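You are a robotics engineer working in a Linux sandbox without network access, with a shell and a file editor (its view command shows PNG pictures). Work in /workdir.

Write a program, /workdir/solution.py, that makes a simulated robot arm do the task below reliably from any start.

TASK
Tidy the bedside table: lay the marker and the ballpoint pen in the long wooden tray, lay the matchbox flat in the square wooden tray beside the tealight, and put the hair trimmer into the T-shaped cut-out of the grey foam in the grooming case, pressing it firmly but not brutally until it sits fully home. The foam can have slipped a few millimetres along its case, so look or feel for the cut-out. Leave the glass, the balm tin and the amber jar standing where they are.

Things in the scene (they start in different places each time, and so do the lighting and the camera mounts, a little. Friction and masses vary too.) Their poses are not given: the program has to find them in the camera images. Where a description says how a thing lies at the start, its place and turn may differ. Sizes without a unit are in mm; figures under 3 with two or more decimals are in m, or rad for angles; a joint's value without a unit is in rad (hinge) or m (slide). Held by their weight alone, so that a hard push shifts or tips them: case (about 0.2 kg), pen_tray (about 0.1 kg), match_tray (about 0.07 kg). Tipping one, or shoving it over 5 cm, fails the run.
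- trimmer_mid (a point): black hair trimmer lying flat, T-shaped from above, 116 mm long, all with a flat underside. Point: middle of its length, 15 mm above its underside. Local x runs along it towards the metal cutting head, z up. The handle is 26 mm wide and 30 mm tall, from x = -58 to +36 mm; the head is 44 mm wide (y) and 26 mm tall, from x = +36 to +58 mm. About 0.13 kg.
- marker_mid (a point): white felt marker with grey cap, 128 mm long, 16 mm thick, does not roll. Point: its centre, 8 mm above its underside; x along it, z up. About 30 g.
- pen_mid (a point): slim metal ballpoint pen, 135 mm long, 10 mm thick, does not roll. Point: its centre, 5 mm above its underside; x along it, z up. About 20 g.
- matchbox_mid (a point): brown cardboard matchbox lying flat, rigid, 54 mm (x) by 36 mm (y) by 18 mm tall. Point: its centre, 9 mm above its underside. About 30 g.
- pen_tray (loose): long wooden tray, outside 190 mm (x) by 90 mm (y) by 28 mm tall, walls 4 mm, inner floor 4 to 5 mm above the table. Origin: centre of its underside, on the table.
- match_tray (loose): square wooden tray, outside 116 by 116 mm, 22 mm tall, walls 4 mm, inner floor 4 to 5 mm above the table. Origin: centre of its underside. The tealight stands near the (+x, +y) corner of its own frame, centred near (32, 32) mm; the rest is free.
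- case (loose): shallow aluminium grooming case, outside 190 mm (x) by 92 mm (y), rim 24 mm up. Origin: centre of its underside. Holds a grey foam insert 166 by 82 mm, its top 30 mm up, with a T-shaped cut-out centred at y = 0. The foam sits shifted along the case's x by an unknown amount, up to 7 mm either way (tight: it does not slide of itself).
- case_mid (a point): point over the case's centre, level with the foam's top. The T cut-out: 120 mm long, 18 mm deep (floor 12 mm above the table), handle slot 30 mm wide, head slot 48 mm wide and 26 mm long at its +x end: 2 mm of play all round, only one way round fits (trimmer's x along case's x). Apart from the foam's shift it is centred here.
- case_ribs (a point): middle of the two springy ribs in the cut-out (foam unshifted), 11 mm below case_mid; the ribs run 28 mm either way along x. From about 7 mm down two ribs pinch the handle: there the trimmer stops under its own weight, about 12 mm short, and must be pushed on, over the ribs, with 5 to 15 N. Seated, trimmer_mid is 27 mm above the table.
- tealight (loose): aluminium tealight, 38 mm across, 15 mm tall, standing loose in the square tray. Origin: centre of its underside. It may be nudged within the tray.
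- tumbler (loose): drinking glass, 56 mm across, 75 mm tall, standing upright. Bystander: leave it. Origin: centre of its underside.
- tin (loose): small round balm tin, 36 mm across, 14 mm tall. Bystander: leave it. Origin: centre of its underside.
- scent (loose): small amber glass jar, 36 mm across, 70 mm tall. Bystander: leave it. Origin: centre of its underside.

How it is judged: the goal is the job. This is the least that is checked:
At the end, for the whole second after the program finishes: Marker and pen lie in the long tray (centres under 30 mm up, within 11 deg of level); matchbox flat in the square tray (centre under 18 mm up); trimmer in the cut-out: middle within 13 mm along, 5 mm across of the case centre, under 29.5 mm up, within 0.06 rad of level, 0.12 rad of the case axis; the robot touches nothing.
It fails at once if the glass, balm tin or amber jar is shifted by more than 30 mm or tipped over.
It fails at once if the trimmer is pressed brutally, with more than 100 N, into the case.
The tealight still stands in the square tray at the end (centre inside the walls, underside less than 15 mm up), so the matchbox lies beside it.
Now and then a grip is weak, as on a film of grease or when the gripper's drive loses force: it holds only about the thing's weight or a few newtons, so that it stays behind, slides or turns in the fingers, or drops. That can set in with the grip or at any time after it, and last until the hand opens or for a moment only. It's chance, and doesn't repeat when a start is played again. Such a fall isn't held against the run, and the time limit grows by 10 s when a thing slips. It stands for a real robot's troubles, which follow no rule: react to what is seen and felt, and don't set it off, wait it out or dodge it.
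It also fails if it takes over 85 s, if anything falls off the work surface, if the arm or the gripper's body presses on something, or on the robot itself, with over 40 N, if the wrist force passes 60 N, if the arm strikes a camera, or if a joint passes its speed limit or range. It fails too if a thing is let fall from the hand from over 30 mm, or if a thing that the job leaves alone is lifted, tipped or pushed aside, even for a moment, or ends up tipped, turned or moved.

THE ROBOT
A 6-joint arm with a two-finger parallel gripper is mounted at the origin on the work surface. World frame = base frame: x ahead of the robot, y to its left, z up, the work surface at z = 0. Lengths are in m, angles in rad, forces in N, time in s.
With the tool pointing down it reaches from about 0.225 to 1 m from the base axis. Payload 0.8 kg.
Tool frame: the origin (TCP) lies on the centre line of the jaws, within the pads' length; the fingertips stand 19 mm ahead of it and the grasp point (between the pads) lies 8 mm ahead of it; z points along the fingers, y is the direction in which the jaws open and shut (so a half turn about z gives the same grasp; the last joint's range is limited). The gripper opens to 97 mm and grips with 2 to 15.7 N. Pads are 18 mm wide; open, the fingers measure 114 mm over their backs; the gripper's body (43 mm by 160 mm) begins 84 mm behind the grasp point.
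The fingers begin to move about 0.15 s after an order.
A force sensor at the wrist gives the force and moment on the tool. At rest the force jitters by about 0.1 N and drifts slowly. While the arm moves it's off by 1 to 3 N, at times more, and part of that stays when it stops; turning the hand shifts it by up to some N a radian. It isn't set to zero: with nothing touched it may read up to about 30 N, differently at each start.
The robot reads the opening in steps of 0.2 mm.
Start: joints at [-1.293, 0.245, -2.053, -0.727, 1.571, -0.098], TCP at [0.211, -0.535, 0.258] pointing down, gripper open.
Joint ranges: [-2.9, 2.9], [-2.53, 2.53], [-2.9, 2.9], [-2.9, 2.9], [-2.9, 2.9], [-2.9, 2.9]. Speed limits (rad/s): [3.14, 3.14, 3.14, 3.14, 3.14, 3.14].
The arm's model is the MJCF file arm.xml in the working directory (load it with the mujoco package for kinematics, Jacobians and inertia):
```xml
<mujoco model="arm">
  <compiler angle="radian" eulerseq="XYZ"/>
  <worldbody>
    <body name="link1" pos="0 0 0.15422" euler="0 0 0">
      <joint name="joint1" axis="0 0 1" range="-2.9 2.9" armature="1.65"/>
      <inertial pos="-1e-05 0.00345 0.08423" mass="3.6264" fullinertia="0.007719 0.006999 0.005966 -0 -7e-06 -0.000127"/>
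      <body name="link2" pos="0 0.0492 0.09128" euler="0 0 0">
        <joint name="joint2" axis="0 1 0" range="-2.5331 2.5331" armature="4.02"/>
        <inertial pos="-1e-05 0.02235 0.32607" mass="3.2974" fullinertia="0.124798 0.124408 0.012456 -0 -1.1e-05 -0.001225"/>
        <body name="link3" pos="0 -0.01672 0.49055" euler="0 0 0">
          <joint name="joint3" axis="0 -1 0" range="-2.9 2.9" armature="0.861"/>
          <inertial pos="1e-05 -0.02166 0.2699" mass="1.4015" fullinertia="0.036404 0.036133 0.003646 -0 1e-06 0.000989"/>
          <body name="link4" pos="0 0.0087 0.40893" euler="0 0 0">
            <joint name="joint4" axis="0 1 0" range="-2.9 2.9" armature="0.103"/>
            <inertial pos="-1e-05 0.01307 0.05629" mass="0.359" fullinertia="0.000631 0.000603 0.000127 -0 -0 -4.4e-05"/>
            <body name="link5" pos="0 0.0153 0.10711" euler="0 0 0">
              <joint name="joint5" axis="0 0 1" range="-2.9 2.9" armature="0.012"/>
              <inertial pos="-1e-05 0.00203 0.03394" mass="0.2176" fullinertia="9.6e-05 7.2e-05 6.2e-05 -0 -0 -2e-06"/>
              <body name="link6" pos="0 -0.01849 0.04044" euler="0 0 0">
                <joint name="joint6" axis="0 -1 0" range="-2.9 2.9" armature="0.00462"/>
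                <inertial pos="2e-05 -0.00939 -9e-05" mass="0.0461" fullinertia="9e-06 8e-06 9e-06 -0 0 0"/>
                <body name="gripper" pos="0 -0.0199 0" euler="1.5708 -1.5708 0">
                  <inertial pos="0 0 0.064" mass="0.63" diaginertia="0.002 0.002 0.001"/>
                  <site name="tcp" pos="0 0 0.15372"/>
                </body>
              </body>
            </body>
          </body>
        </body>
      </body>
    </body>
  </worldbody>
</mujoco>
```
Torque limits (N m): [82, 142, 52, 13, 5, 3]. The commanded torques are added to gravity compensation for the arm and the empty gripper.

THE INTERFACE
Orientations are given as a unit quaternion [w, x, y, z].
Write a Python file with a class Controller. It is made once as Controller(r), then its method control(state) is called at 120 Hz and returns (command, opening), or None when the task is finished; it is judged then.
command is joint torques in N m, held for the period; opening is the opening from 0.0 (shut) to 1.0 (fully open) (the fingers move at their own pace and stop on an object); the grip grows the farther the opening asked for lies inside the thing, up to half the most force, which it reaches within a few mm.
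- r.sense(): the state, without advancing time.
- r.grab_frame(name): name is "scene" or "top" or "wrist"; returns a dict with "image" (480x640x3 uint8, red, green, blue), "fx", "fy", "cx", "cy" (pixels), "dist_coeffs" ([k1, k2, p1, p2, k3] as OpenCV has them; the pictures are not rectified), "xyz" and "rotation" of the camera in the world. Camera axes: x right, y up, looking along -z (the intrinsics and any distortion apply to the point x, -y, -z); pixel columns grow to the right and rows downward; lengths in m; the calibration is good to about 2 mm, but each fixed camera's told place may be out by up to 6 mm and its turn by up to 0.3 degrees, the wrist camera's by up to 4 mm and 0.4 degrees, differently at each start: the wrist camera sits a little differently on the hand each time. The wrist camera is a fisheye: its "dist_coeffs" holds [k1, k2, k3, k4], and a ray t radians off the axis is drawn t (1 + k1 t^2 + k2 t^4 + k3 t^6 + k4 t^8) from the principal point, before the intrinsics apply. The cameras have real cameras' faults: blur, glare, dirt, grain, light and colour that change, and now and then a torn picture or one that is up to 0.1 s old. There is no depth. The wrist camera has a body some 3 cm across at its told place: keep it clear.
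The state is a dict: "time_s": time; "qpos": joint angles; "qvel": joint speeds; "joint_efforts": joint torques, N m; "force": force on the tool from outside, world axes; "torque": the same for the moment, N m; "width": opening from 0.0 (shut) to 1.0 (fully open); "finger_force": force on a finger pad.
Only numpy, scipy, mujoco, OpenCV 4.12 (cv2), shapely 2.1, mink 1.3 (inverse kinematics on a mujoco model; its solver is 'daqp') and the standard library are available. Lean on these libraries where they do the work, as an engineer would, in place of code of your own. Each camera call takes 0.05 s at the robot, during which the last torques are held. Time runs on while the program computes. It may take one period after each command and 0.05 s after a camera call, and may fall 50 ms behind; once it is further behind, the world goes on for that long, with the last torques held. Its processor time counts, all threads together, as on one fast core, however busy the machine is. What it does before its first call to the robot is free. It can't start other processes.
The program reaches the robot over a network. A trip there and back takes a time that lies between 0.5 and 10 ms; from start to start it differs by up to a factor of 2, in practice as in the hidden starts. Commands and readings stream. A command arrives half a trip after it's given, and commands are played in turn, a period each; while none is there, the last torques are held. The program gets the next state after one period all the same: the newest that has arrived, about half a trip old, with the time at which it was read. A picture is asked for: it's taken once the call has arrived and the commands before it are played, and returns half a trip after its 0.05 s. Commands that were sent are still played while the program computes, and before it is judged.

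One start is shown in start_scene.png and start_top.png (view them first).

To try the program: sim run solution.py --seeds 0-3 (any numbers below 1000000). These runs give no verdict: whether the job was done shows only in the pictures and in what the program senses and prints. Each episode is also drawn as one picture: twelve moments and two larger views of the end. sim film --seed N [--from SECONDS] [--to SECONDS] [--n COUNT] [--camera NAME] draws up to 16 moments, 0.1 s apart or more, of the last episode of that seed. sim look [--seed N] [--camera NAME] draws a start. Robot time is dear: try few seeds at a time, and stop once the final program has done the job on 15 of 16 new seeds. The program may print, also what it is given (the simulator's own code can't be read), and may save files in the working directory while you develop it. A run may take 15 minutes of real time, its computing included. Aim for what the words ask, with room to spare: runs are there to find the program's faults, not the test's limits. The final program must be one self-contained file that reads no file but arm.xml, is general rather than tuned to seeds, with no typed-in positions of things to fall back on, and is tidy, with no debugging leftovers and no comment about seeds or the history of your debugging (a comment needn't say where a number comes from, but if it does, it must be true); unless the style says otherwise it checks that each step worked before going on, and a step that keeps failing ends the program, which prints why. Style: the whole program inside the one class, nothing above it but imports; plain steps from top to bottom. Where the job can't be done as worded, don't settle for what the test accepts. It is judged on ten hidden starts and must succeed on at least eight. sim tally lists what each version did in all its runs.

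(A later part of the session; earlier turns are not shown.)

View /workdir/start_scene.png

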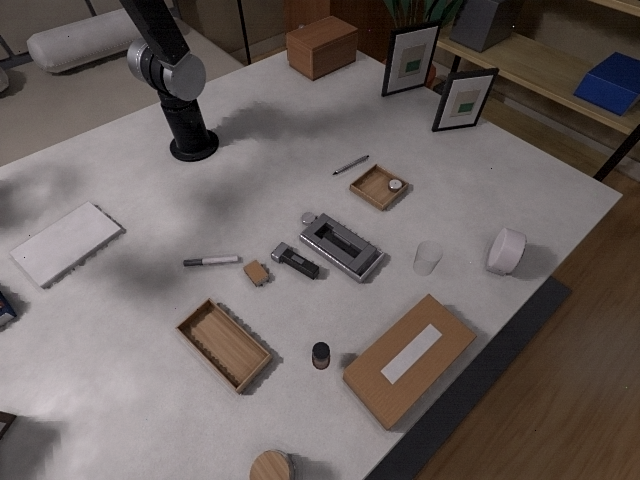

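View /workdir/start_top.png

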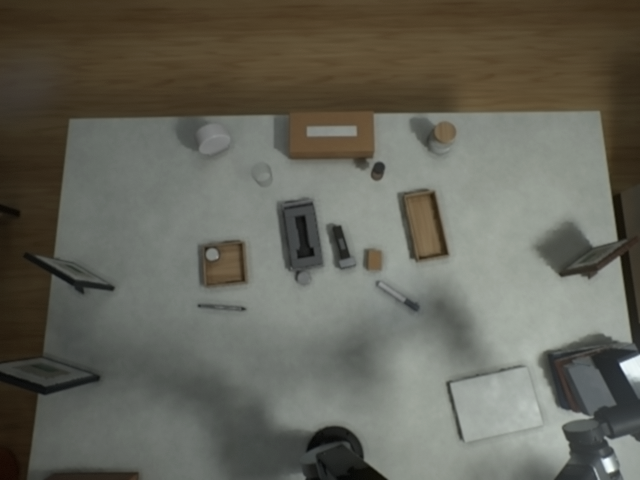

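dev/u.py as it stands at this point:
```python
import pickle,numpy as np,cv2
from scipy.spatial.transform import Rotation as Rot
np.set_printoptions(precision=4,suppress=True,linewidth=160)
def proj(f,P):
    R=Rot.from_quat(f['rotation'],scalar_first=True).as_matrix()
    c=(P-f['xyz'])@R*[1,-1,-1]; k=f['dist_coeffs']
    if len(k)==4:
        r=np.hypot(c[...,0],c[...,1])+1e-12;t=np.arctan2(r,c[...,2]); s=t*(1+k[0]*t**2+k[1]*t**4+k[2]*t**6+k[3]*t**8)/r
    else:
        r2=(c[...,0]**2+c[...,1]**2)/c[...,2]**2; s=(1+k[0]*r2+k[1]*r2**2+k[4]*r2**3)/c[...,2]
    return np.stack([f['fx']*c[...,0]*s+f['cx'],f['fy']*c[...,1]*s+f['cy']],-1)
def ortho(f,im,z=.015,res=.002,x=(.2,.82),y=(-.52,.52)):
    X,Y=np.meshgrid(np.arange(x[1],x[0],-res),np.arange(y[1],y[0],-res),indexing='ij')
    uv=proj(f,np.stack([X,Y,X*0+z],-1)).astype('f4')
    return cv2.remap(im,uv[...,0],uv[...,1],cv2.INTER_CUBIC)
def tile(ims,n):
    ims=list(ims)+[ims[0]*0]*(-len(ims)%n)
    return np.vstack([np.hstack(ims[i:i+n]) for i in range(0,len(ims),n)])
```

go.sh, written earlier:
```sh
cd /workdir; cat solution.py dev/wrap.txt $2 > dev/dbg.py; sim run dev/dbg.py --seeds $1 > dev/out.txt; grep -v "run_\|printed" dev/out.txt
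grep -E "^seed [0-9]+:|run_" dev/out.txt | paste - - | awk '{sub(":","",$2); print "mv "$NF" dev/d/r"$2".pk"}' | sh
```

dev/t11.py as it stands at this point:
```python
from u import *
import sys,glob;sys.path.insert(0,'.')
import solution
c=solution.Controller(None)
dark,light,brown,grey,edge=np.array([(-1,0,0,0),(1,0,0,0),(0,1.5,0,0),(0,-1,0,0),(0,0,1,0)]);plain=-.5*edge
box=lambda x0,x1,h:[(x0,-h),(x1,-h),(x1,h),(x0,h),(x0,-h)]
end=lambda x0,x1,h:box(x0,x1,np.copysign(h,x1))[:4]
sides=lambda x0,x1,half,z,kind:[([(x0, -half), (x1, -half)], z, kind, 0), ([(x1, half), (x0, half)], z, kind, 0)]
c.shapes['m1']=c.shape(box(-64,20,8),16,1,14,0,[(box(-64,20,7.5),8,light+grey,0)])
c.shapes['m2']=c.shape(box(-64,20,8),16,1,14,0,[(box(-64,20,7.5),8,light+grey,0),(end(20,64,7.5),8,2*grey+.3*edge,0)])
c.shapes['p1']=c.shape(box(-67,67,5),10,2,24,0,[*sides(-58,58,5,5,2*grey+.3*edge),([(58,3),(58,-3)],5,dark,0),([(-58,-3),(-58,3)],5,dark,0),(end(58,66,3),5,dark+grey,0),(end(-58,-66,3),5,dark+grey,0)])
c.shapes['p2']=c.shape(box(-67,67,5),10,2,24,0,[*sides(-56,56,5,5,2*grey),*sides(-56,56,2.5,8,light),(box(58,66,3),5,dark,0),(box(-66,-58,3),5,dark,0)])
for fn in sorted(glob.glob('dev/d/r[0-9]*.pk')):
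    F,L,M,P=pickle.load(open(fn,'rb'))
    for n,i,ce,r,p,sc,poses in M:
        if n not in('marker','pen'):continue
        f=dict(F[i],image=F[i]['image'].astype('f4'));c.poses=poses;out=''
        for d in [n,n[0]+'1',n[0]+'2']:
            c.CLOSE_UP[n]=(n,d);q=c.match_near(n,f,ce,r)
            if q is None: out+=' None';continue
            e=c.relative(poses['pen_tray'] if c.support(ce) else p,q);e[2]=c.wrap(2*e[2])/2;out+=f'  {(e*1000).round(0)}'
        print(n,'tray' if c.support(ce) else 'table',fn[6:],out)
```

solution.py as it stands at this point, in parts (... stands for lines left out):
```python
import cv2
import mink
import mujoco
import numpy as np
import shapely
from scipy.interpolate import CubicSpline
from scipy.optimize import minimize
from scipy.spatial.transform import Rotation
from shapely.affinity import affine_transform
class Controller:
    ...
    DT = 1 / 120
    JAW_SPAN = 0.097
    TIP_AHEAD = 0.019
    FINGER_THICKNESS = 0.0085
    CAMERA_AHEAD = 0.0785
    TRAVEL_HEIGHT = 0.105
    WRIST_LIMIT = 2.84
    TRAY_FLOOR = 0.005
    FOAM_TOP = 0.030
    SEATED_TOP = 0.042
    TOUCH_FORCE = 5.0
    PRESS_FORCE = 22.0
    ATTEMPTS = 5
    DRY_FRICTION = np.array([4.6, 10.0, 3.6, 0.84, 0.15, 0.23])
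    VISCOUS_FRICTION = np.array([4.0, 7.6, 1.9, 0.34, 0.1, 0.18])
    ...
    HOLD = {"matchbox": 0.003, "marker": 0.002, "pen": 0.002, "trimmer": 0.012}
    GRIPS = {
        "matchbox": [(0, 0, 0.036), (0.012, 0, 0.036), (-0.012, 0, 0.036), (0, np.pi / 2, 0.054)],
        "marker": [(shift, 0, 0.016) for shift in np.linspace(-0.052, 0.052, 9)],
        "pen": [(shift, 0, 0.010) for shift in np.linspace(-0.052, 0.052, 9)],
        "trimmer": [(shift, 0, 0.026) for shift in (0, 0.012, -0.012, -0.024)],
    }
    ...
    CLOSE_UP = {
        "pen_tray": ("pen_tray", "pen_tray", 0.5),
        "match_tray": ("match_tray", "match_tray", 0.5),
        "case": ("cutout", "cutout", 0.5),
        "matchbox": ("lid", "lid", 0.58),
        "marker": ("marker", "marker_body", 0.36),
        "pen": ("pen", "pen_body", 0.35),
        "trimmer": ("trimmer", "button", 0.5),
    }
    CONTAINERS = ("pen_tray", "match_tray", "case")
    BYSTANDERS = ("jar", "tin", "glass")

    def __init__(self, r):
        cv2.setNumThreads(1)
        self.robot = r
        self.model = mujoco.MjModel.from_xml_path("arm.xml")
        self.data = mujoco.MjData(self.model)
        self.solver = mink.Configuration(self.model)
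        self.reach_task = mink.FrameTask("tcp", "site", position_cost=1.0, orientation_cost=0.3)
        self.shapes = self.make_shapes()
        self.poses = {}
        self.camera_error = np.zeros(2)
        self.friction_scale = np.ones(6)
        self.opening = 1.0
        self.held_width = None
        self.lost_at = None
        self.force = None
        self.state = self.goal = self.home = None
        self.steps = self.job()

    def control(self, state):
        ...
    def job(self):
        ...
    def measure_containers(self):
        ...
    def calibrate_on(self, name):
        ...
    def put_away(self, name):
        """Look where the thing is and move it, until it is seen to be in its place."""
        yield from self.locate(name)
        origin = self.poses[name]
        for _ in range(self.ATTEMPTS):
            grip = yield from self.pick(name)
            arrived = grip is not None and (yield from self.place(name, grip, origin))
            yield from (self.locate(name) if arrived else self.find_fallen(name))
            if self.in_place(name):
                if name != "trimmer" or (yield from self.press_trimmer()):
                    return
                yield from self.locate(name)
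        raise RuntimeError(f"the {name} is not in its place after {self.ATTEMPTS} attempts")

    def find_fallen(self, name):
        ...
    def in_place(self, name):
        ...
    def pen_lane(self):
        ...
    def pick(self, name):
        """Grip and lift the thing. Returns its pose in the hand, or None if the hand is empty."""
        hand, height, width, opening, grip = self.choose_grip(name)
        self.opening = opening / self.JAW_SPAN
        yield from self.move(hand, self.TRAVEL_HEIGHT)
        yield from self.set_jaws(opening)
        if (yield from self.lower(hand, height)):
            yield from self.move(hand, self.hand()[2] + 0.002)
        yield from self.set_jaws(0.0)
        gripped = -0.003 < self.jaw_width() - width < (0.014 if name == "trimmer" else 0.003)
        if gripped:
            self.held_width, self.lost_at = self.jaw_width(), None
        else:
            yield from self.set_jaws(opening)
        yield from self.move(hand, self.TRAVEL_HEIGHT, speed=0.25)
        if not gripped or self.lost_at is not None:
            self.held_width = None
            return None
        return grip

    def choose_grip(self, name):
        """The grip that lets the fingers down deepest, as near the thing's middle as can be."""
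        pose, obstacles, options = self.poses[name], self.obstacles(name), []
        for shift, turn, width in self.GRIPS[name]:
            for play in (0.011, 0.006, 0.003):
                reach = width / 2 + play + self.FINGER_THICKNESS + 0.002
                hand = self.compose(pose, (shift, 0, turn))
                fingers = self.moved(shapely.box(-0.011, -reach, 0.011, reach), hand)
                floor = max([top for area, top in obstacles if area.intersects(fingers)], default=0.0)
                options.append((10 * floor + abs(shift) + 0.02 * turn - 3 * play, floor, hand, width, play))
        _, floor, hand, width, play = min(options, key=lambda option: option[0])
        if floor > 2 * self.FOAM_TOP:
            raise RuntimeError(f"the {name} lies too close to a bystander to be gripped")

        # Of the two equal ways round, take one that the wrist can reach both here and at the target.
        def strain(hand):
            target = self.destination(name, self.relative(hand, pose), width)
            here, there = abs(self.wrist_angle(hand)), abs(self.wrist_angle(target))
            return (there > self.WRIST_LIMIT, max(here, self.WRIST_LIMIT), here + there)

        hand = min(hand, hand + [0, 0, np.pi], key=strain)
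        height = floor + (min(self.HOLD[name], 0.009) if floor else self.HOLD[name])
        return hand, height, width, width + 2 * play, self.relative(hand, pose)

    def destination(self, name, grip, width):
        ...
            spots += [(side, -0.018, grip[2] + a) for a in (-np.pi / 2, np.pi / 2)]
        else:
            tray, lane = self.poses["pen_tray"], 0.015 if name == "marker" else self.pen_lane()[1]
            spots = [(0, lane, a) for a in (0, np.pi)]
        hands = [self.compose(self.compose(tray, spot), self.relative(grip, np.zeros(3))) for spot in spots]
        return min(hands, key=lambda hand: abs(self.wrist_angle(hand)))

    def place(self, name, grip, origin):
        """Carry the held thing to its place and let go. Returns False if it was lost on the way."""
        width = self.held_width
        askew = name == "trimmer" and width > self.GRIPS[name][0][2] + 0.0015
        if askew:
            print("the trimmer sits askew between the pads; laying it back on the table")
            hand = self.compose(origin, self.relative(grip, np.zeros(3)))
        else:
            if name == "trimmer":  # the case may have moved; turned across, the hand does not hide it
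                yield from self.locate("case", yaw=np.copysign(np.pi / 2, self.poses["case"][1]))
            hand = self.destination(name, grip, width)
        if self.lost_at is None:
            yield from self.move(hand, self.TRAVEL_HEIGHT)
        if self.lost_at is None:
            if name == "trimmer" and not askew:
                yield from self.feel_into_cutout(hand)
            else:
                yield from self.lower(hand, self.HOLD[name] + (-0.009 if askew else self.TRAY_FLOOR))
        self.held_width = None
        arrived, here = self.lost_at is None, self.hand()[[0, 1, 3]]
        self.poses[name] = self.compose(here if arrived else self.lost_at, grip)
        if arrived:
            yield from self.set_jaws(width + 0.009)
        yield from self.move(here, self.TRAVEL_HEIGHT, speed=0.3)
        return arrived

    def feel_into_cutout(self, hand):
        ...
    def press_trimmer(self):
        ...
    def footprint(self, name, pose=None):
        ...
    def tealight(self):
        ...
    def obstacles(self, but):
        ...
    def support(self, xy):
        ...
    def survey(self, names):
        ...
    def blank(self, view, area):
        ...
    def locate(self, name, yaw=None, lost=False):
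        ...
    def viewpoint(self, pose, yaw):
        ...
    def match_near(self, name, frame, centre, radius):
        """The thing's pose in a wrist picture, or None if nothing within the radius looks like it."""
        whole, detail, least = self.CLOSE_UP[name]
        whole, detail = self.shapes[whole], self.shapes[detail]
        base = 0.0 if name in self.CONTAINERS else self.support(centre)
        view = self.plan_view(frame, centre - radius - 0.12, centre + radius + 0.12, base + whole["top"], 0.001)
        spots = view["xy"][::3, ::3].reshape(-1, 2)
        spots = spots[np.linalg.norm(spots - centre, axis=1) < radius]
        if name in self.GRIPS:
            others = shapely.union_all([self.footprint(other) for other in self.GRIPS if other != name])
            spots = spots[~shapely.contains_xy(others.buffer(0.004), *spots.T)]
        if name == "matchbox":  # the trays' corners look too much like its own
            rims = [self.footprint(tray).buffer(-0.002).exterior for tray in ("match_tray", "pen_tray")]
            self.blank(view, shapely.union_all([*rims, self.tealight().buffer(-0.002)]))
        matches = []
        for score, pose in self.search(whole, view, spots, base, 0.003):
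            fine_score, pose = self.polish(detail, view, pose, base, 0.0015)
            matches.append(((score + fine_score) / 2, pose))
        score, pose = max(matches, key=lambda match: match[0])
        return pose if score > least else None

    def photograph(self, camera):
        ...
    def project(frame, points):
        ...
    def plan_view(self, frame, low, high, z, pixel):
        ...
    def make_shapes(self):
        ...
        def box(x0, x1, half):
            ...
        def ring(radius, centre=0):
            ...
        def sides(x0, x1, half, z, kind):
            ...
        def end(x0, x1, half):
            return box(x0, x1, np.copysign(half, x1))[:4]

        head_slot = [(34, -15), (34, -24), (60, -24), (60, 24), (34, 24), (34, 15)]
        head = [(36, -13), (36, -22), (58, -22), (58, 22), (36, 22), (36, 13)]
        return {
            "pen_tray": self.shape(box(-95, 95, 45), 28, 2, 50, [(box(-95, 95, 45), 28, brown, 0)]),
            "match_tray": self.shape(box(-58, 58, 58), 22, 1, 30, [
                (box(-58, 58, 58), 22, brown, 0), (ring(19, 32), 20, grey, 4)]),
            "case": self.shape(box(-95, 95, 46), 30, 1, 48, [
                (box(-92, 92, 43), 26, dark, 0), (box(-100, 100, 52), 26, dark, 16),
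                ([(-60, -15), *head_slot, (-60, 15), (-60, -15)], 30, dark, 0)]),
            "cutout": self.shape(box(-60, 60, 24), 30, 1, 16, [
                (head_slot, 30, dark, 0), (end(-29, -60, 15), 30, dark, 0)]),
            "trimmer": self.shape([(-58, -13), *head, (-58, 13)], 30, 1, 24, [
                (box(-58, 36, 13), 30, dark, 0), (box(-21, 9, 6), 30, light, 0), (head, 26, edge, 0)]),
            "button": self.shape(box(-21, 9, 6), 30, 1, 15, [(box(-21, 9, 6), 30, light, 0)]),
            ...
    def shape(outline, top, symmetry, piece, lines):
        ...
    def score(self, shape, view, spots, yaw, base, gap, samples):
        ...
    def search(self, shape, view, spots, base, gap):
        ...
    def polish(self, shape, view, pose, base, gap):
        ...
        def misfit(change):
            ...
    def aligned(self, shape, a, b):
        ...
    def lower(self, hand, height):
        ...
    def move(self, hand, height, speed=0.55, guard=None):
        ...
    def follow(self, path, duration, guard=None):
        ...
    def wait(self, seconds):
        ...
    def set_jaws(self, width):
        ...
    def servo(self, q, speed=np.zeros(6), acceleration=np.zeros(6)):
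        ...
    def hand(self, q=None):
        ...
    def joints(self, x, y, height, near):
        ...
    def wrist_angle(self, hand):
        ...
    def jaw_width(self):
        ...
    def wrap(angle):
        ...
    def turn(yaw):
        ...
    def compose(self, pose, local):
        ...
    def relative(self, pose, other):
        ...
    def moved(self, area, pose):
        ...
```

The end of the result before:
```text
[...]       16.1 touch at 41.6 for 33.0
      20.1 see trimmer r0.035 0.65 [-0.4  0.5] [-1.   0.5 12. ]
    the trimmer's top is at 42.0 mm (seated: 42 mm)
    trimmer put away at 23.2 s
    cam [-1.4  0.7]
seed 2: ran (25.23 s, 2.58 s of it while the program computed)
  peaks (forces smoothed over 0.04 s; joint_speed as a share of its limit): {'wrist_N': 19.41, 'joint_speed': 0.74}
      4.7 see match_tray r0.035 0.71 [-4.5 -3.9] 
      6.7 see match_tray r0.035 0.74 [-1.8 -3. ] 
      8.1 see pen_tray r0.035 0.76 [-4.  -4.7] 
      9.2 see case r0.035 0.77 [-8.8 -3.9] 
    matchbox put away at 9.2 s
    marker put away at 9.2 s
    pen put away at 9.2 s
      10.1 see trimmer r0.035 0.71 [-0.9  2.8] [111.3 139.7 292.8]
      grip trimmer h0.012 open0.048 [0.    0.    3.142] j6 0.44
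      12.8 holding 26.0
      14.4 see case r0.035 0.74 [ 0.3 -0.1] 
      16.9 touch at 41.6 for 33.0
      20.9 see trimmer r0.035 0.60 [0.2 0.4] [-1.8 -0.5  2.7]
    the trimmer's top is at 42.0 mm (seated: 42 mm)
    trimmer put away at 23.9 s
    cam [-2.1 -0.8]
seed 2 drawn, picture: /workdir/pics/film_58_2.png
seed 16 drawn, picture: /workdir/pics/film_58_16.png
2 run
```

```bash
cd /workdir; python - <<'E'
s=open('solution.py').read()
def rep(a,b):
    global s
    assert s.count(a)==1,a
    s=s.replace(a,b)
rep("        origin = self.poses[name]\n","")
rep("self.place(name, grip, origin))","self.place(name, grip))")
rep("return (there > self.WRIST_LIMIT, max(here, self.WRIST_LIMIT), here + there)","return here > self.WRIST_LIMIT, there > self.WRIST_LIMIT, here + there")
rep("# Of the two equal ways round, take one that the wrist can reach both here and at the target.","# Of the two equal ways round, prefer one that the wrist can reach both here and at the target.")
i=s.index("    def place(self");j=s.index("        self.held_width = None\n        arrived")
s=s[:i]+'''    def clear_spot(self):
        """The nearest pose of the hand on an arc before the base with room to lay a thing down."""
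        taken = shapely.union_all([area for area, _ in self.obstacles("trimmer")])
        spots = [self.compose((0, 0, bearing), (0.34, 0, np.pi / 2)) for bearing in np.linspace(-0.8, 0.8, 9)]
        return min(spots, key=lambda spot: (-min(taken.distance(shapely.Point(spot[:2])), 0.1),
                                            np.linalg.norm(spot[:2] - self.hand()[:2])))

    def place(self, name, grip):
        """Carry the held thing to its place and let go. Returns False if it was lost on the way."""
        width = self.held_width
        hand = self.destination(name, grip, width)
        inserting, height = name == "trimmer", self.TRAY_FLOOR + self.HOLD[name]
        if inserting and (width > self.GRIPS[name][0][2] + 0.0008 or abs(self.wrist_angle(hand)) > self.WRIST_LIMIT):
            print("the trimmer will not go in as it is held; laying it down to grip it afresh")
            inserting, hand, height = False, self.clear_spot(), 0.003
        if inserting:  # the case creeps, so measure it now; turned across, the hand does not hide it
            yield from self.locate("case", yaw=np.copysign(np.pi / 2, self.poses["case"][1]))
            hand = self.destination(name, grip, width)
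        if self.lost_at is None:
            yield from self.move(hand, self.TRAVEL_HEIGHT)
        if self.lost_at is None:
            yield from (self.feel_into_cutout(hand) if inserting else self.lower(hand, height))
'''+s[j:]
open('solution.py','w').write(s)
E
sed -i 's/,grip,origin)/,grip)/g' dev/wrap.txt dev/x_drop.txt
cat > dev/t12.py <<'E'
from u import *
import sys,glob;sys.path.insert(0,'.')
import solution
c=solution.Controller(None)
dark,light=np.array([(-1,0,0,0),(1,0,0,0)])
box=lambda x0,x1,h:[(x0,-h),(x1,-h),(x1,h),(x0,h),(x0,-h)]
sides=lambda x0,x1,half,z,kind:[([(x0, -half), (x1, -half)], z, kind, 0), ([(x1, half), (x0, half)], z, kind, 0)]
c.shapes['h']=c.shape(box(-58,36,13),30,1,15,[(box(-58,36,13),30,dark,0)])
c.shapes['mix']=c.shape(box(-58,36,13),30,1,15,[*2*[(box(-21,9,6),30,light,0)],*sides(-55,-35,13,30,dark),*sides(12,30,13,30,dark)])
for fn in sorted(glob.glob('dev/d/r[0-9]*.pk')):
    F,L,M,P=pickle.load(open(fn,'rb'))
    for n,i,ce,r,p,sc,poses in M:
        if n!='trimmer' or p is None or r>.1:continue
        f=dict(F[i],image=F[i]['image'].astype('f4'));c.poses=poses;Q=[]
        for d in ['button','h','mix']:
            c.CLOSE_UP[n]=(n,d,0);Q.append(c.match_near(n,f,ce,r))
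        print('case' if c.support(ce) else 'table',fn[6:],*[(c.relative(poses['case'] if c.support(ce) else Q[1],q)*1000).round(1) for q in Q])
E
python dev/t12.py | sort | uniq
```

```text
case r0.pk [ 0.   0.6 -7.7] [-0.2  2.  -7.6] [ -0.2  -0.8 -72.2]
case r1.pk [-0.9  0.  -9.6] [-5.4  1.3 12.7] [-1.   0.9  5.8]
case r11.pk [ 1.4 -0.4 -1.1] [ 0.7 -4.3 -1.3] [ 1.4 -0.5 74. ]
case r12.pk [0.8 0.2 7. ] [ -3.1  -1.8 -51.6] [-0.   0.7 19.5]
case r15.pk [-0.9 -0.  -2.3] [-1.3  1.1  4.4] [-1.1  0.9  3.8]
case r16.pk [-1.   0.5 12. ] [  -24.9     2.  -3132.9] [-1.5  1.6 11. ]
case r18.pk [ 0.1 -0.3 -1.6] [  0.   -4.1 -13.5] [-0.3  0.9  9. ]
case r2.pk [-1.8 -0.5  2.7] [-2.1 -4.  -3.7] [-1.6  0.1 77.3]
case r3.pk [-0.8 -0.1 -7.1] [-1.9  1.5  1.5] [-1.1  0.7 -8.5]
case r4.pk [ 0.7 -1.2  0.3] [   0.2   -4.1 -133.9] [ 0.3 -0.3 -2.5]
case r4.pk [ 1.   1.4 -5.5] [ 1.1 -2.7 11.8] [0.1 1.8 3.6]
case r4.pk [ 2.7 -0.1 17.1] [  2.6  -2.4 -98.1] [ 1.7  0.9 14.8]
case r5.pk [-0.6 -0.2 -2.2] [ -5.1 -23.9 -12.7] [-0.4 -0.5 37.9]
case r7.pk [-0.8  0.6 -3.5] [-1.1 -3.2  1.4] [-0.8  0.7 73.5]
case r9.pk [-0.4  0.2 -5.7] [-0.6  1.9 -2.3] [-0.8  1.  -5.8]
table r0.pk [0.1 0.2 5.1] [0. 0. 0.] [ 0.1  0.1 -2.4]
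table r1.pk [0.3 0.1 8.5] [0. 0. 0.] [0.3 0.1 3.7]
table r11.pk [ 1.  -0.4  1.4] [0. 0. 0.] [ 1.  -0.1  1.2]
table r12.pk [1.  0.  3.2] [0. 0. 0.] [ 1.  -0.   0.3]
table r15.pk [  0.2  -0.1 -15.9] [0. 0. 0.] [ 0.2 -0.  -2.9]
table r15.pk [0.3 0.2 9.5] [0. 0. 0.] [0.1 0.  0.2]
table r16.pk [ 0.6 -0.2 -8.4] [0. 0. 0.] [ 0.5 -0.1 -2.5]
table r18.pk [ 0.4  0.1 -3.4] [0. 0. 0.] [ 0.4  0.1 -0.1]
table r2.pk [0.1 0.3 2.6] [0. 0. 0.] [0.  0.2 0.9]
table r3.pk [ 0.8  0.3 -1.1] [0. 0. 0.] [ 0.6  0.1 -1.9]
table r4.pk [-0.2 -0.   0.4] [0. 0. 0.] [-0.2  0.  -1.7]
table r4.pk [-2.9  0.7 -3.3] [0. 0. 0.] [-3.   0.1  1.5]
table r5.pk [-0.   0.3 11.6] [0. 0. 0.] [0.1 0.2 2.2]
table r5.pk [-0.1  0.4 16.8] [0. 0. 0.] [-0.   0.2  1.6]
table r7.pk [ 0.  -0.2  0. ] [0. 0. 0.] [ 0.1 -0.   2.6]
table r8.pk [ 0.1 -0.2  1.3] [0. 0. 0.] [-0.1 -0.1 -0.5]
table r8.pk [ 0.1 -0.2 -9.6] [0. 0. 0.] [ 0.  -0.1 -3.2]
table r8.pk [-0.   0.  -2.3] [0. 0. 0.] [-0.1  0.  -1.4]
table r8.pk [-0.  -0.1  7.5] [0. 0. 0.] [-0.  -0.1 -0.9]
table r8.pk [-0.  -0.1 -1.5] [0. 0. 0.] [ 0.  -0.  -0.9]
table r8.pk [-0. -0. 11.] [0. 0. 0.] [-0.  -0.   2.5]
table r9.pk [ 0.5 -0.1 -1.3] [0. 0. 0.] [ 0.4 -0.1 -3.9]
```

```bash
cd /workdir; python - <<'E'
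s=open('solution.py').read()
def rep(a,b):
    global s
    assert s.count(a)==1,a
    s=s.replace(a,b)
rep('("trimmer", "button", 0.5)','("trimmer", "handle", 0.5)')
rep('''        whole, detail = self.shapes[whole], self.shapes[detail]
        base = 0.0 if name in self.CONTAINERS else self.support(centre)
''','''        base = 0.0 if name in self.CONTAINERS else self.support(centre)
        if name == "trimmer" and base > self.TRAY_FLOOR:  # the handle's sides merge with the dark cut-out
            detail = "button"
        whole, detail = self.shapes[whole], self.shapes[detail]
''')
rep('''            "button": self''','''            "handle": self.shape(box(-58, 36, 13), 30, 1, 15, [
                *2 * [(box(-21, 9, 6), 30, light, 0)], *sides(-55, -35, 13, 30, dark), *sides(12, 30, 13, 30, dark)]),
            "button": self''')
open('solution.py','w').write(s)
E
sh dev/go.sh 8 dev/x_clip.txt; cat solution.py
```

```text
seed 8: ran (32.51 s, 2.6 s of it while the program computed)
  peaks (forces smoothed over 0.04 s; joint_speed as a share of its limit): {'wrist_N': 21.21, 'joint_speed': 0.75}
      4.6 see pen_tray r0.035 0.74 [ 6.4 -5.9] 
      6.5 see pen_tray r0.035 0.75 [-1.1  1.3] 
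      7.6 see match_tray r0.035 0.74 [ 3.4 -0.5] 
      9.1 see case r0.035 0.82 [-0.3  0.9] 
    matchbox put away at 9.1 s
    marker put away at 9.1 s
    pen put away at 9.1 s
      10.9 see trimmer r0.035 0.76 [-4.6  0.9] [  150.    639.2 -2998.3]
      grip trimmer h0.012 open0.048 [0. 0. 0.] j6 -0.91
      13.7 holding 26.0
    the trimmer will not go in as it is held; laying it down to grip it afresh
      15.4 touch at 11.4 for 3.0
      16.9 see trimmer r0.035 0.77 [-0.1  0.6] [  363.9   604.1 -2537.7]
      grip trimmer h0.012 open0.048 [ 0.     0.    -3.142] j6 1.41
      21.9 holding 26.0
      24.2 see case r0.035 0.81 [-0.1  0. ] 
      28.1 see trimmer r0.035 0.66 [-0.5 -0.5] [-0.3  0.1  1. ]
    the trimmer's top is at 42.0 mm (seated: 42 mm)
    trimmer put away at 31.2 s
    cam [-0.1  1.1]
seed 8 drawn, picture: /workdir/pics/film_59_8.png
1 run
import cv2
import mink
import mujoco
import numpy as np
import shapely
from scipy.interpolate import CubicSpline
from scipy.optimize import minimize
from scipy.spatial.transform import Rotation
from shapely.affinity import affine_transform


class Controller:
    """Tidies the bedside table.

    The steps are generators that yield one command per control period; `job` lists them.
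    A pose is (x, y, yaw) on the table. The hand always points down, and its height is
    that of the fingertips.
    """

    DT = 1 / 120
    JAW_SPAN = 0.097
    TIP_AHEAD = 0.019
    FINGER_THICKNESS = 0.0085
    CAMERA_AHEAD = 0.0785
    TRAVEL_HEIGHT = 0.105
    WRIST_LIMIT = 2.84
    TRAY_FLOOR = 0.005
    FOAM_TOP = 0.030
    SEATED_TOP = 0.042
    TOUCH_FORCE = 5.0
    PRESS_FORCE = 22.0
    ATTEMPTS = 5
    DRY_FRICTION = np.array([4.6, 10.0, 3.6, 0.84, 0.15, 0.23])
    VISCOUS_FRICTION = np.array([4.0, 7.6, 1.9, 0.34, 0.1, 0.18])

    # Per thing: the fingertips' height above its underside when it is held, and its grips
    # as (shift along it, turn of the hand, width between the pads).
    HOLD = {"matchbox": 0.003, "marker": 0.002, "pen": 0.002, "trimmer": 0.012}
    GRIPS = {
        "matchbox": [(0, 0, 0.036), (0.012, 0, 0.036), (-0.012, 0, 0.036), (0, np.pi / 2, 0.054)],
        "marker": [(shift, 0, 0.016) for shift in np.linspace(-0.052, 0.052, 9)],
        "pen": [(shift, 0, 0.010) for shift in np.linspace(-0.052, 0.052, 9)],
        "trimmer": [(shift, 0, 0.026) for shift in (0, 0.012, -0.012, -0.024)],
    }
    # For the wrist camera: (shape to find it by, shape to measure it by, least score of a match).
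    CLOSE_UP = {
        "pen_tray": ("pen_tray", "pen_tray", 0.5),
        "match_tray": ("match_tray", "match_tray", 0.5),
        "case": ("cutout", "cutout", 0.5),
        "matchbox": ("lid", "lid", 0.58),
        "marker": ("marker", "marker_body", 0.36),
        "pen": ("pen", "pen_body", 0.35),
        "trimmer": ("trimmer", "handle", 0.5),
    }
    CONTAINERS = ("pen_tray", "match_tray", "case")
    BYSTANDERS = ("jar", "tin", "glass")

    def __init__(self, r):
        cv2.setNumThreads(1)
        self.robot = r
        self.model = mujoco.MjModel.from_xml_path("arm.xml")
        self.data = mujoco.MjData(self.model)
        self.solver = mink.Configuration(self.model)
        self.reach_task = mink.FrameTask("tcp", "site", position_cost=1.0, orientation_cost=0.3)
        self.shapes = self.make_shapes()
        self.poses = {}
        self.camera_error = np.zeros(2)
        self.friction_scale = np.ones(6)
        self.opening = 1.0
        self.held_width = None
        self.lost_at = None
        self.force = None
        self.state = self.goal = self.home = None
        self.steps = self.job()

    def control(self, state):
        self.state = state
        force = state["force"][2]
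        self.force = force if self.force is None else 0.5 * (self.force + force)
        try:
            return next(self.steps, None)
        except RuntimeError as reason:
            print(f"Stopped at {state['time_s']:.1f} s: {reason}")
            return None

    # ------------------------------------------------------------------ the job

    def job(self):
        self.home = self.hand()
        self.goal = (np.array(self.state["qpos"]), np.zeros(6))
        yield from self.survey(self.CONTAINERS + ("trimmer", "matchbox", "marker", "pen") + self.BYSTANDERS)
        yield from self.measure_containers()
        for name in ("matchbox", "marker", "pen", "trimmer"):
            yield from self.put_away(name)
            print(f"{name} put away at {self.state['time_s']:.1f} s")

    def measure_containers(self):
        """Look closely at each container, and correct the surveyed poses by what that shows."""
        shifts = []
        for name in sorted(self.CONTAINERS, key=lambda n: self.poses[n][1]):
            surveyed = self.poses[name]
            yield from (self.locate(name) if shifts else self.calibrate_on(name))
            shifts.append((self.poses[name] - surveyed) * [1, 1, 0])
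        for name in self.poses.keys() - set(self.CONTAINERS):
            self.poses[name] = self.poses[name] + np.median(shifts, axis=0)

    def calibrate_on(self, name):
        """Measure a container at two turns of the hand: the camera's mounting error turns along."""
        rows, seen = [], []
        for yaw in (np.copysign(1.8, self.poses[name][1]), 0.0):
            yield from self.locate(name, yaw=yaw)
            rows.append(np.hstack([np.eye(2), self.turn(self.hand()[3])]))
            seen.append(self.poses[name][:2])
        self.poses[name][:2], self.camera_error = np.linalg.solve(np.vstack(rows), np.hstack(seen)).reshape(2, 2)
        if np.linalg.norm(self.camera_error) > 0.01:
            raise RuntimeError(f"two views of the {name} disagree")

    def put_away(self, name):
        """Look where the thing is and move it, until it is seen to be in its place."""
        yield from self.locate(name)
        for _ in range(self.ATTEMPTS):
            grip = yield from self.pick(name)
            arrived = grip is not None and (yield from self.place(name, grip))
            yield from (self.locate(name) if arrived else self.find_fallen(name))
            if self.in_place(name):
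                if name != "trimmer" or (yield from self.press_trimmer()):
                    return
                yield from self.locate(name)
        raise RuntimeError(f"the {name} is not in its place after {self.ATTEMPTS} attempts")

    def find_fallen(self, name):
        """Find a thing that did not stay in the hand, and measure again what it may have knocked."""
        print(f"the {name} did not stay in the hand; looking for it again")
        yield from self.locate(name, lost=True)
        for other in ("pen_tray", "match_tray", "matchbox", "marker", "pen", "trimmer"):
            if other != name and self.footprint(other).distance(self.footprint(name)) < 0.01:
                yield from self.locate(other)

    def in_place(self, name):
        pose = self.poses[name]
        if name == "trimmer":
            along, across, yaw = self.relative(self.poses["case"], pose)
            return abs(along) < 0.0035 and abs(across) < 0.004 and abs(yaw) < 0.07
        if name == "matchbox":
            room = self.moved(shapely.box(-0.055, -0.055, 0.055, 0.055), self.poses["match_tray"])
            room -= self.tealight().buffer(-0.003)
            return room.contains(self.footprint(name))
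        room = self.moved(shapely.box(-0.093, -0.043, 0.093, 0.043), self.poses["pen_tray"])
        if name == "marker":
            return room.contains(self.footprint(name)) and self.pen_lane()[0] > 0.001
        return (room - self.footprint("marker").buffer(-0.003)).contains(self.footprint(name))

    def pen_lane(self):
        """(clearance, offset across the tray) of the lane that keeps pen and fingers off the marker."""
        needed = self.shapes["pen"]["outline"] | shapely.box(-0.01, -0.018, 0.01, 0.018)
        lanes = [(self.moved(needed, self.compose(self.poses["pen_tray"], (0, offset, 0))), offset)
                 for offset in (-0.018, 0.018)]
        return max((area.distance(self.footprint("marker")), offset) for area, offset in lanes)

    def pick(self, name):
        """Grip and lift the thing. Returns its pose in the hand, or None if the hand is empty."""
        hand, height, width, opening, grip = self.choose_grip(name)
        self.opening = opening / self.JAW_SPAN
        yield from self.move(hand, self.TRAVEL_HEIGHT)
        yield from self.set_jaws(opening)
        if (yield from self.lower(hand, height)):
            yield from self.move(hand, self.hand()[2] + 0.002)
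        yield from self.set_jaws(0.0)
        gripped = -0.003 < self.jaw_width() - width < (0.014 if name == "trimmer" else 0.003)
        if gripped:
            self.held_width, self.lost_at = self.jaw_width(), None
        else:
            yield from self.set_jaws(opening)
        yield from self.move(hand, self.TRAVEL_HEIGHT, speed=0.25)
        if not gripped or self.lost_at is not None:
            self.held_width = None
            return None
        return grip

    def choose_grip(self, name):
        """The grip that lets the fingers down deepest, as near the thing's middle as can be."""
        pose, obstacles, options = self.poses[name], self.obstacles(name), []
        for shift, turn, width in self.GRIPS[name]:
            for play in (0.011, 0.006, 0.003):
                reach = width / 2 + play + self.FINGER_THICKNESS + 0.002
                hand = self.compose(pose, (shift, 0, turn))
                fingers = self.moved(shapely.box(-0.011, -reach, 0.011, reach), hand)
                floor = max([top for area, top in obstacles if area.intersects(fingers)], default=0.0)
                options.append((10 * floor + abs(shift) + 0.02 * turn - 3 * play, floor, hand, width, play))
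        _, floor, hand, width, play = min(options, key=lambda option: option[0])
        if floor > 2 * self.FOAM_TOP:
            raise RuntimeError(f"the {name} lies too close to a bystander to be gripped")

        # Of the two equal ways round, prefer one that the wrist can reach both here and at the target.
        def strain(hand):
            target = self.destination(name, self.relative(hand, pose), width)
            here, there = abs(self.wrist_angle(hand)), abs(self.wrist_angle(target))
            return here > self.WRIST_LIMIT, there > self.WRIST_LIMIT, here + there

        hand = min(hand, hand + [0, 0, np.pi], key=strain)
        height = floor + (min(self.HOLD[name], 0.009) if floor else self.HOLD[name])
        return hand, height, width, width + 2 * play, self.relative(hand, pose)

    def destination(self, name, grip, width):
        """The hand's pose for setting the thing down, given the thing's pose in the hand."""
        if name == "trimmer":
            return self.compose(self.poses["case"], self.relative(grip, np.zeros(3)))
        if name == "matchbox":
            tray, side = self.poses["match_tray"], width / 2 - 0.033
            spots = [(-0.018, side, grip[2] + a) for a in (0, np.pi)]
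            spots += [(side, -0.018, grip[2] + a) for a in (-np.pi / 2, np.pi / 2)]
        else:
            tray, lane = self.poses["pen_tray"], 0.015 if name == "marker" else self.pen_lane()[1]
            spots = [(0, lane, a) for a in (0, np.pi)]
        hands = [self.compose(self.compose(tray, spot), self.relative(grip, np.zeros(3))) for spot in spots]
        return min(hands, key=lambda hand: abs(self.wrist_angle(hand)))

    def clear_spot(self):
        """The nearest pose of the hand on an arc before the base with room to lay a thing down."""
        taken = shapely.union_all([area for area, _ in self.obstacles("trimmer")])
        spots = [self.compose((0, 0, bearing), (0.34, 0, np.pi / 2)) for bearing in np.linspace(-0.8, 0.8, 9)]
        return min(spots, key=lambda spot: (-min(taken.distance(shapely.Point(spot[:2])), 0.1),
                                            np.linalg.norm(spot[:2] - self.hand()[:2])))

    def place(self, name, grip):
        """Carry the held thing to its place and let go. Returns False if it was lost on the way."""
        width = self.held_width
        hand = self.destination(name, grip, width)
        inserting, height = name == "trimmer", self.TRAY_FLOOR + self.HOLD[name]
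        if inserting and (width > self.GRIPS[name][0][2] + 0.0008 or abs(self.wrist_angle(hand)) > self.WRIST_LIMIT):
            print("the trimmer will not go in as it is held; laying it down to grip it afresh")
            inserting, hand, height = False, self.clear_spot(), 0.003
        if inserting:  # the case creeps, so measure it now; turned across, the hand does not hide it
            yield from self.locate("case", yaw=np.copysign(np.pi / 2, self.poses["case"][1]))
            hand = self.destination(name, grip, width)
        if self.lost_at is None:
            yield from self.move(hand, self.TRAVEL_HEIGHT)
        if self.lost_at is None:
            yield from (self.feel_into_cutout(hand) if inserting else self.lower(hand, height))
        self.held_width = None
        arrived, here = self.lost_at is None, self.hand()[[0, 1, 3]]
        self.poses[name] = self.compose(here if arrived else self.lost_at, grip)
        if arrived:
            yield from self.set_jaws(width + 0.009)
        yield from self.move(here, self.TRAVEL_HEIGHT, speed=0.3)
        return arrived

    def feel_into_cutout(self, hand):
        """Lower the trimmer onto the ribs; while it lands on the foam instead, try a little aside."""
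        depth = self.FOAM_TOP + 0.003
        yield from self.lower(hand, depth)
        for along, across in [(1, 0), (-1, 0), (0, 1), (0, -1), (1, 1), (-1, 1), (-1, -1), (1, -1), (0, 0)]:
            x, y, height, yaw = self.hand()
            if height < depth + 0.005 or self.lost_at is not None:
                return
            spot = self.compose(hand, (0.0025 * along, 0.002 * across, 0))
            yield from self.move((x, y, yaw), height + 0.003)
            yield from self.move(spot, height + 0.003)
            yield from self.move(spot, depth, speed=0.05, guard=self.TOUCH_FORCE)

    def press_trimmer(self):
        """Push the trimmer over the ribs with the shut fingertips. True if it ends at seated height."""
        pose = self.poses["trimmer"]
        hand = min(pose, pose + [0, 0, np.pi], key=lambda hand: abs(self.wrist_angle(hand)))
        self.opening = 0.0
        yield from self.move(hand, self.TRAVEL_HEIGHT)
        yield from self.set_jaws(0.0)
        on_foam = yield from self.lower(hand, self.SEATED_TOP + 0.0145)
        firm = not on_foam and (yield from self.move(hand, self.SEATED_TOP - 0.006, 0.02, self.PRESS_FORCE))
        height = self.hand()[2]
        print(f"the trimmer's top is at {1000 * height:.1f} mm (seated: {1000 * self.SEATED_TOP:.0f} mm)")
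< truncated lines 296-436 >
...es of world points."""
        rotation = Rotation.from_quat(np.roll(frame["rotation"], -1)).as_matrix()
        rays = (points - frame["xyz"]) @ rotation * [1, -1, -1]
        k = frame["dist_coeffs"]
        radius = np.hypot(rays[..., 0], rays[..., 1]) + 1e-12
        if len(k) == 4:
            angle = np.arctan2(radius, rays[..., 2])
            scale = angle * np.polyval([*k[::-1], 1], angle ** 2) / radius
        else:
            scale = np.polyval([k[4], k[1], k[0], 1], (radius / rays[..., 2]) ** 2) / rays[..., 2]
        return rays[..., :2] * scale[..., None] * [frame["fx"], frame["fy"]] + [frame["cx"], frame["cy"]]

    def plan_view(self, frame, low, high, z, pixel):
        """The picture redrawn on the level plane at height z, as log brightness and log brownness."""
        xy = np.dstack(np.meshgrid(np.arange(low[0], high[0], pixel), np.arange(low[1], high[1], pixel)))
        source = self.project(frame, np.dstack([xy, np.full(xy.shape[:2], z)])).astype(np.float32)
        rgb = cv2.remap(frame["image"], source, None, cv2.INTER_LINEAR, borderMode=cv2.BORDER_REPLICATE)
        rgb = cv2.GaussianBlur(rgb, (0, 0), 0.7) + np.float32(1 + 0.12 * np.median(rgb[::4, ::4]))
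        tone = np.dstack([np.log(rgb.mean(axis=2)), np.log(rgb[..., 0] / rgb[..., 2])])
        return dict(tone=tone, xy=xy, z=z, pixel=pixel, eye=frame["xyz"])

    # ------------------------------------------------------------------ shape matching

    def make_shapes(self):
        """Each thing as a footprint and lines (corners, height, kind, extra distance of the samples), in mm.

        A kind weighs the step in tone from a line's right side to its left:
        (brightness, brownness, size of the brightness step, size of the brownness step).
        """
        dark, light, brown, grey, edge = np.array(
            [(-1, 0, 0, 0), (1, 0, 0, 0), (0, 1.5, 0, 0), (0, -1, 0, 0), (0, 0, 1, 0)])
        plain, tint = -0.5 * edge, np.array([0, 0, 0, 1.5])

        def box(x0, x1, half):
            return [(x0, -half), (x1, -half), (x1, half), (x0, half), (x0, -half)]

        def ring(radius, centre=0):
            angles = np.linspace(0, 2 * np.pi, 11)
            return centre + radius * np.c_[np.cos(angles), np.sin(angles)]

        def sides(x0, x1, half, z, kind):
            return [([(x0, -half), (x1, -half)], z, kind, 0), ([(x1, half), (x0, half)], z, kind, 0)]

        def end(x0, x1, half):
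            return box(x0, x1, np.copysign(half, x1))[:4]

        head_slot = [(34, -15), (34, -24), (60, -24), (60, 24), (34, 24), (34, 15)]
        head = [(36, -13), (36, -22), (58, -22), (58, 22), (36, 22), (36, 13)]
        return {
            "pen_tray": self.shape(box(-95, 95, 45), 28, 2, 50, [(box(-95, 95, 45), 28, brown, 0)]),
            "match_tray": self.shape(box(-58, 58, 58), 22, 1, 30, [
                (box(-58, 58, 58), 22, brown, 0), (ring(19, 32), 20, grey, 4)]),
            "case": self.shape(box(-95, 95, 46), 30, 1, 48, [
                (box(-92, 92, 43), 26, dark, 0), (box(-100, 100, 52), 26, dark, 16),
                ([(-60, -15), *head_slot, (-60, 15), (-60, -15)], 30, dark, 0)]),
            "cutout": self.shape(box(-60, 60, 24), 30, 1, 16, [
                (head_slot, 30, dark, 0), (end(-29, -60, 15), 30, dark, 0)]),
            "trimmer": self.shape([(-58, -13), *head, (-58, 13)], 30, 1, 24, [
                (box(-58, 36, 13), 30, dark, 0), (box(-21, 9, 6), 30, light, 0), (head, 26, edge, 0)]),
            "handle": self.shape(box(-58, 36, 13), 30, 1, 15, [
                *2 * [(box(-21, 9, 6), 30, light, 0)], *sides(-55, -35, 13, 30, dark), *sides(12, 30, 13, 30, dark)]),
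            "button": self.shape(box(-21, 9, 6), 30, 1, 15, [(box(-21, 9, 6), 30, light, 0)]),
            "matchbox": self.shape(box(-27, 27, 18), 18, 2, 18, [
                (box(-27, 27, 18), 18, 0.6 * brown + 0.6 * tint + 0.5 * edge, 0)]),
            "lid": self.shape(box(-27, 27, 18), 18, 2, 18, [
                (box(-27, 27, 18), 18, 1.5 * edge + 2 * tint + 0.5 * brown, 0), (box(-20, 20, 11), 18, 2 * plain, 0)]),
            "marker": self.shape(box(-64, 64, 8), 16, 1, 22, [
                (box(20, 64, 8), 10, dark + grey, 0), (end(20, -64, 8), 8, light + grey, 0),
                *3 * [([(20, 5), (20, -5)], 10, dark, 0)], *sides(-92, -74, 7, 8, plain)]),
            "marker_body": self.shape(box(-64, 64, 8), 16, 1, 14, [
                (box(-64, 20, 7.5), 8, light + grey, 0), (end(20, 64, 7.5), 8, 2 * grey + 0.3 * edge, 0)]),
            "pen": self.shape(box(-67, 67, 5), 10, 2, 24, [
                *sides(-58, 58, 4.5, 5, edge + grey), ([(-48, 0), (48, 0)], 5, plain, 14),
                (end(58, 67, 3.5), 5, dark + grey, 0), (end(-58, -67, 3.5), 5, dark + grey, 0),
                *sides(76, 92, 4.5, 5, plain), *sides(-92, -76, 4.5, 5, plain)]),
            "pen_body": self.shape(box(-67, 67, 5), 10, 2, 24, [
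                *sides(-58, 58, 5, 5, 2 * grey + 0.3 * edge),
                (box(58, 66, 3), 5, dark + grey, 0), (box(-66, -58, 3), 5, dark + grey, 0)]),
            "jar": self.shape(ring(18), 70, 0, 30, [(ring(18), 70, dark, 0)]),
            "tin": self.shape(ring(18), 14, 0, 30, [(ring(15), 14, light + 0.5 * edge, 0), (ring(23), 5, dark, 0)]),
            "glass": self.shape(ring(28), 75, 0, 30, [(ring(23), 75, 3 * light, 0), (ring(31), 75, 3 * dark, 0)]),
        }

    @staticmethod
    def shape(outline, top, symmetry, piece, lines):
        """Cut the lines into pieces at most `piece` long. `symmetry` counts the like turns (0: round)."""
        pieces = []
        for corners, z, kind, spread in lines:
            for a, b in zip(corners[:-1], corners[1:]):
                count = int(np.ceil(np.linalg.norm(np.subtract(a, b)) / piece))
                cuts = np.linspace([*a, z], [*b, z], count + 1) / 1000
                pieces += [(p, q - p, kind, [spread / 1000]) for p, q in zip(cuts, cuts[1:])]
        start, along, kind, spread = map(np.array, zip(*pieces))
        length = np.linalg.norm(along, axis=1)
        weight = np.sqrt(length)
        return dict(start=start, along=along, left=np.cross([0, 0, 1], along / length[:, None]), spread=spread,
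                    kind=kind.T[..., None].astype(np.float32), weight=weight / weight[kind[:, 2] >= 0].sum(),
                    outline=shapely.Polygon(np.divide(outline, 1000)), reach=np.abs(outline).max() / 1000,
                    top=top / 1000, symmetry=symmetry)

    def score(self, shape, view, spots, yaw, base, gap, samples):
        """How well the shape fits at each spot (at most 1), from tones `gap` either side of its lines."""
        points = shape["start"] + shape["along"] * ((np.arange(samples) + 0.5) / samples)[:, None, None]
        aside = (gap + shape["spread"]) * shape["left"]
        points = np.array([points + aside, points - aside]).reshape(-1, 3)
        eye, pixel = view["eye"], view["pixel"]
        parallax = (eye[2] - view["z"]) / (eye[2] - base - points[:, 2:]) / pixel
        offset = (points[:, :2] @ self.turn(yaw).T - eye[:2]) * parallax + (eye[:2] - view["xy"][0, 0]) / pixel
        offset, parallax, spots = (np.float32(array) for array in (offset, parallax, spots))
        tone = cv2.remap(view["tone"], offset[:, :1] + parallax * spots[:, 0], offset[:, 1:] + parallax * spots[:, 1],
                         cv2.INTER_LINEAR, borderMode=cv2.BORDER_REPLICATE).reshape(2, samples, -1, len(spots), 2)
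        bright, brown = np.moveaxis((tone[0] - tone[1]).mean(axis=0), -1, 0)
        kind = shape["kind"]
        fit = kind[0] * bright + kind[1] * brown + kind[2] * (abs(bright) - 0.02) + kind[3] * (abs(brown) - 0.02)
        fit[np.isnan(fit)] = -0.05
        return shape["weight"] @ (fit / (abs(fit) + 0.15))

    def search(self, shape, view, spots, base, gap):
        """The best few distinct matches over all spots and turns, as (score, pose)."""
        yaws = np.zeros(1)
        if shape["symmetry"]:
            yaws = np.arange(0, 2 * np.pi / shape["symmetry"], 2 * gap / shape["reach"])
        scores = np.array([self.score(shape, view, spots, yaw, base, gap, 2) for yaw in yaws])
        matches = []
        for _ in range(5):
            i, j = np.unravel_index(scores.argmax(), scores.shape)
            matches.append(self.polish(shape, view, np.r_[spots[j], yaws[i]], base, gap))
            scores[np.ix_(np.cos(yaws - yaws[i]) > 0.9, np.linalg.norm(spots - spots[j], axis=1) < 6 * gap)] = -1
        return matches

    def polish(self, shape, view, pose, base, gap):
        unit = np.array([gap, gap, gap / shape["reach"]])

        def misfit(change):
            x, y, yaw = pose + change * unit
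            return -self.score(shape, view, [(x, y)], yaw, base, gap, 6)[0]

        best = minimize(misfit, np.zeros(3), method="Nelder-Mead",
                        options=dict(initial_simplex=np.eye(4, 3, -1), xatol=0.08, fatol=0.002))
        return -best.fun, pose + best.x * unit

    def aligned(self, shape, a, b):
        return abs(self.wrap(shape["symmetry"] * (a[2] - b[2]))) <= 0.25 * shape["symmetry"]

    # ------------------------------------------------------------------ moving

    def lower(self, hand, height):
        """Go down to a height, slowly over the last part. True if something was in the way."""
        yield from self.move(hand, height + 0.016, speed=0.18, guard=1.5 * self.TOUCH_FORCE)
        return (yield from self.move(hand, height, speed=0.05, guard=self.TOUCH_FORCE))

    def move(self, hand, height, speed=0.55, guard=None):
        """Move in a straight line. True if stopped by an upward force over `guard`."""
        path = [self.goal[0]]
        start, end = self.hand(path[0])[:3], np.r_[hand[:2], height]
        distance = np.linalg.norm(end - start)
        for point in np.linspace(start, end, 3 + int(distance / 0.08))[1:]:
            path.append(self.joints(*point, path[-1]))
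        path = np.array(path)
        wrist = np.clip(self.wrap(path[-1, 0] - hand[2]), -self.WRIST_LIMIT, self.WRIST_LIMIT)
        path[:, 5] = np.linspace(path[0, 5], wrist, len(path))
        return (yield from self.follow(path, 0.25 + distance / speed, guard))

    def follow(self, path, duration, guard=None):
        """Run through evenly spaced joint positions with a minimum-jerk timing."""
        spline = CubicSpline(np.linspace(0, 1, len(path)), path)
        duration = max(duration, 0.8 * abs(spline(np.linspace(0, 1, 20), 1)).max())
        u = np.linspace(0, 1, int(duration / self.DT) + 2)
        q = spline(10 * u ** 3 - 15 * u ** 4 + 6 * u ** 5)
        speed = np.gradient(q, self.DT, axis=0)
        acceleration = np.gradient(speed, self.DT, axis=0)
        free = self.force
        for i in range(1, len(q) - 1):
            if guard is not None and self.force - free > guard:
                self.goal = (np.array(self.state["qpos"]), np.zeros(6))
                yield from self.wait(0.05)
                return True
            yield self.servo(q[i], speed[i], acceleration[i])
        yield self.servo(q[-1])
        return False

    def wait(self, seconds):
        for _ in range(round(seconds / self.DT)):
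            yield self.servo(self.goal[0])

    def set_jaws(self, width):
        """Order an opening and wait until the fingers have reached it or stopped on something."""
        self.opening = width / self.JAW_SPAN
        for tick in range(30):
            before = self.jaw_width()
            if abs(before - width) < 0.001:
                return
            yield from self.wait(0.05)
            if tick > 5 and abs(self.jaw_width() - before) < 0.0003:
                return

    def servo(self, q, speed=np.zeros(6), acceleration=np.zeros(6)):
        """One period of computed-torque control with adaptive friction compensation."""
        if self.held_width and self.lost_at is None and self.jaw_width() < 0.5 * self.held_width:
            self.lost_at = self.hand()[[0, 1, 3]]
        error, speed_error = self.goal[0] - self.state["qpos"], self.goal[1] - self.state["qvel"]
        self.goal = (q, speed)
        self.data.qpos[:] = q
        mujoco.mj_forward(self.model, self.data)
        feedback, inertial = np.zeros(6), np.zeros(6)
        mujoco.mj_mulM(self.model, self.data, feedback, 400 * error + 28 * speed_error)
        mujoco.mj_mulM(self.model, self.data, inertial, acceleration)
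        feedback += np.array([0, 0, 0, 20, 3, 3]) * error
        sliding = np.tanh((speed + np.array([15, 15, 15, 10, 5, 3]) * error) / 0.005)
        self.friction_scale += 4 * self.DT * sliding * feedback / self.DRY_FRICTION
        self.friction_scale = np.clip(self.friction_scale, 0.5, 1.4)
        friction = self.friction_scale * self.DRY_FRICTION * sliding + self.VISCOUS_FRICTION * speed
        return inertial + feedback + friction, self.opening

    # ------------------------------------------------------------------ kinematics and plane geometry

    def hand(self, q=None):
        """(x, y, height, yaw) of the fingertips, by default as measured."""
        self.data.qpos[:] = self.state["qpos"] if q is None else q
        mujoco.mj_kinematics(self.model, self.data)
        axes = self.data.site_xmat[0].reshape(3, 3)
        return np.r_[self.data.site_xpos[0] + self.TIP_AHEAD * axes[:, 2], np.arctan2(axes[1, 0], axes[0, 0])]

    def joints(self, x, y, height, near):
        """Joint angles that put the fingertips at a point, the hand facing away from the base."""
        down = mink.SO3.from_rpy_radians(np.pi, 0, np.arctan2(y, x))
        target = np.array([x, y, height + self.TIP_AHEAD])
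        self.reach_task.set_target(mink.SE3.from_rotation_and_translation(down, target))
        self.solver.update(np.r_[near[:5], 0])
        for _ in range(30):
            step = mink.solve_ik(self.solver, [self.reach_task], 1.0, "daqp", damping=1e-6)
            self.solver.integrate_inplace(step * min(1, 0.5 / (abs(step).max() + 1e-9)), 1.0)
            if np.linalg.norm(self.reach_task.compute_error(self.solver)) < 5e-5:
                return self.solver.q.copy()
        raise RuntimeError(f"the point ({x:.2f}, {y:.2f}) is out of reach")

    def wrist_angle(self, hand):
        return self.wrap(self.joints(hand[0], hand[1], self.TRAVEL_HEIGHT, self.goal[0])[0] - hand[2])

    def jaw_width(self):
        return self.state["width"] * self.JAW_SPAN

    @staticmethod
    def wrap(angle):
        return (angle + np.pi) % (2 * np.pi) - np.pi

    @staticmethod
    def turn(yaw):
        return np.array([[np.cos(yaw), -np.sin(yaw)], [np.sin(yaw), np.cos(yaw)]])

    def compose(self, pose, local):
        return np.r_[pose[:2] + self.turn(pose[2]) @ local[:2], pose[2] + local[2]]

    def relative(self, pose, other):
        return np.r_[self.turn(-pose[2]) @ (other - pose)[:2], self.wrap(other[2] - pose[2])]

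    def moved(self, area, pose):
        return affine_transform(area, [*self.turn(pose[2]).ravel(), *pose[:2]])
```

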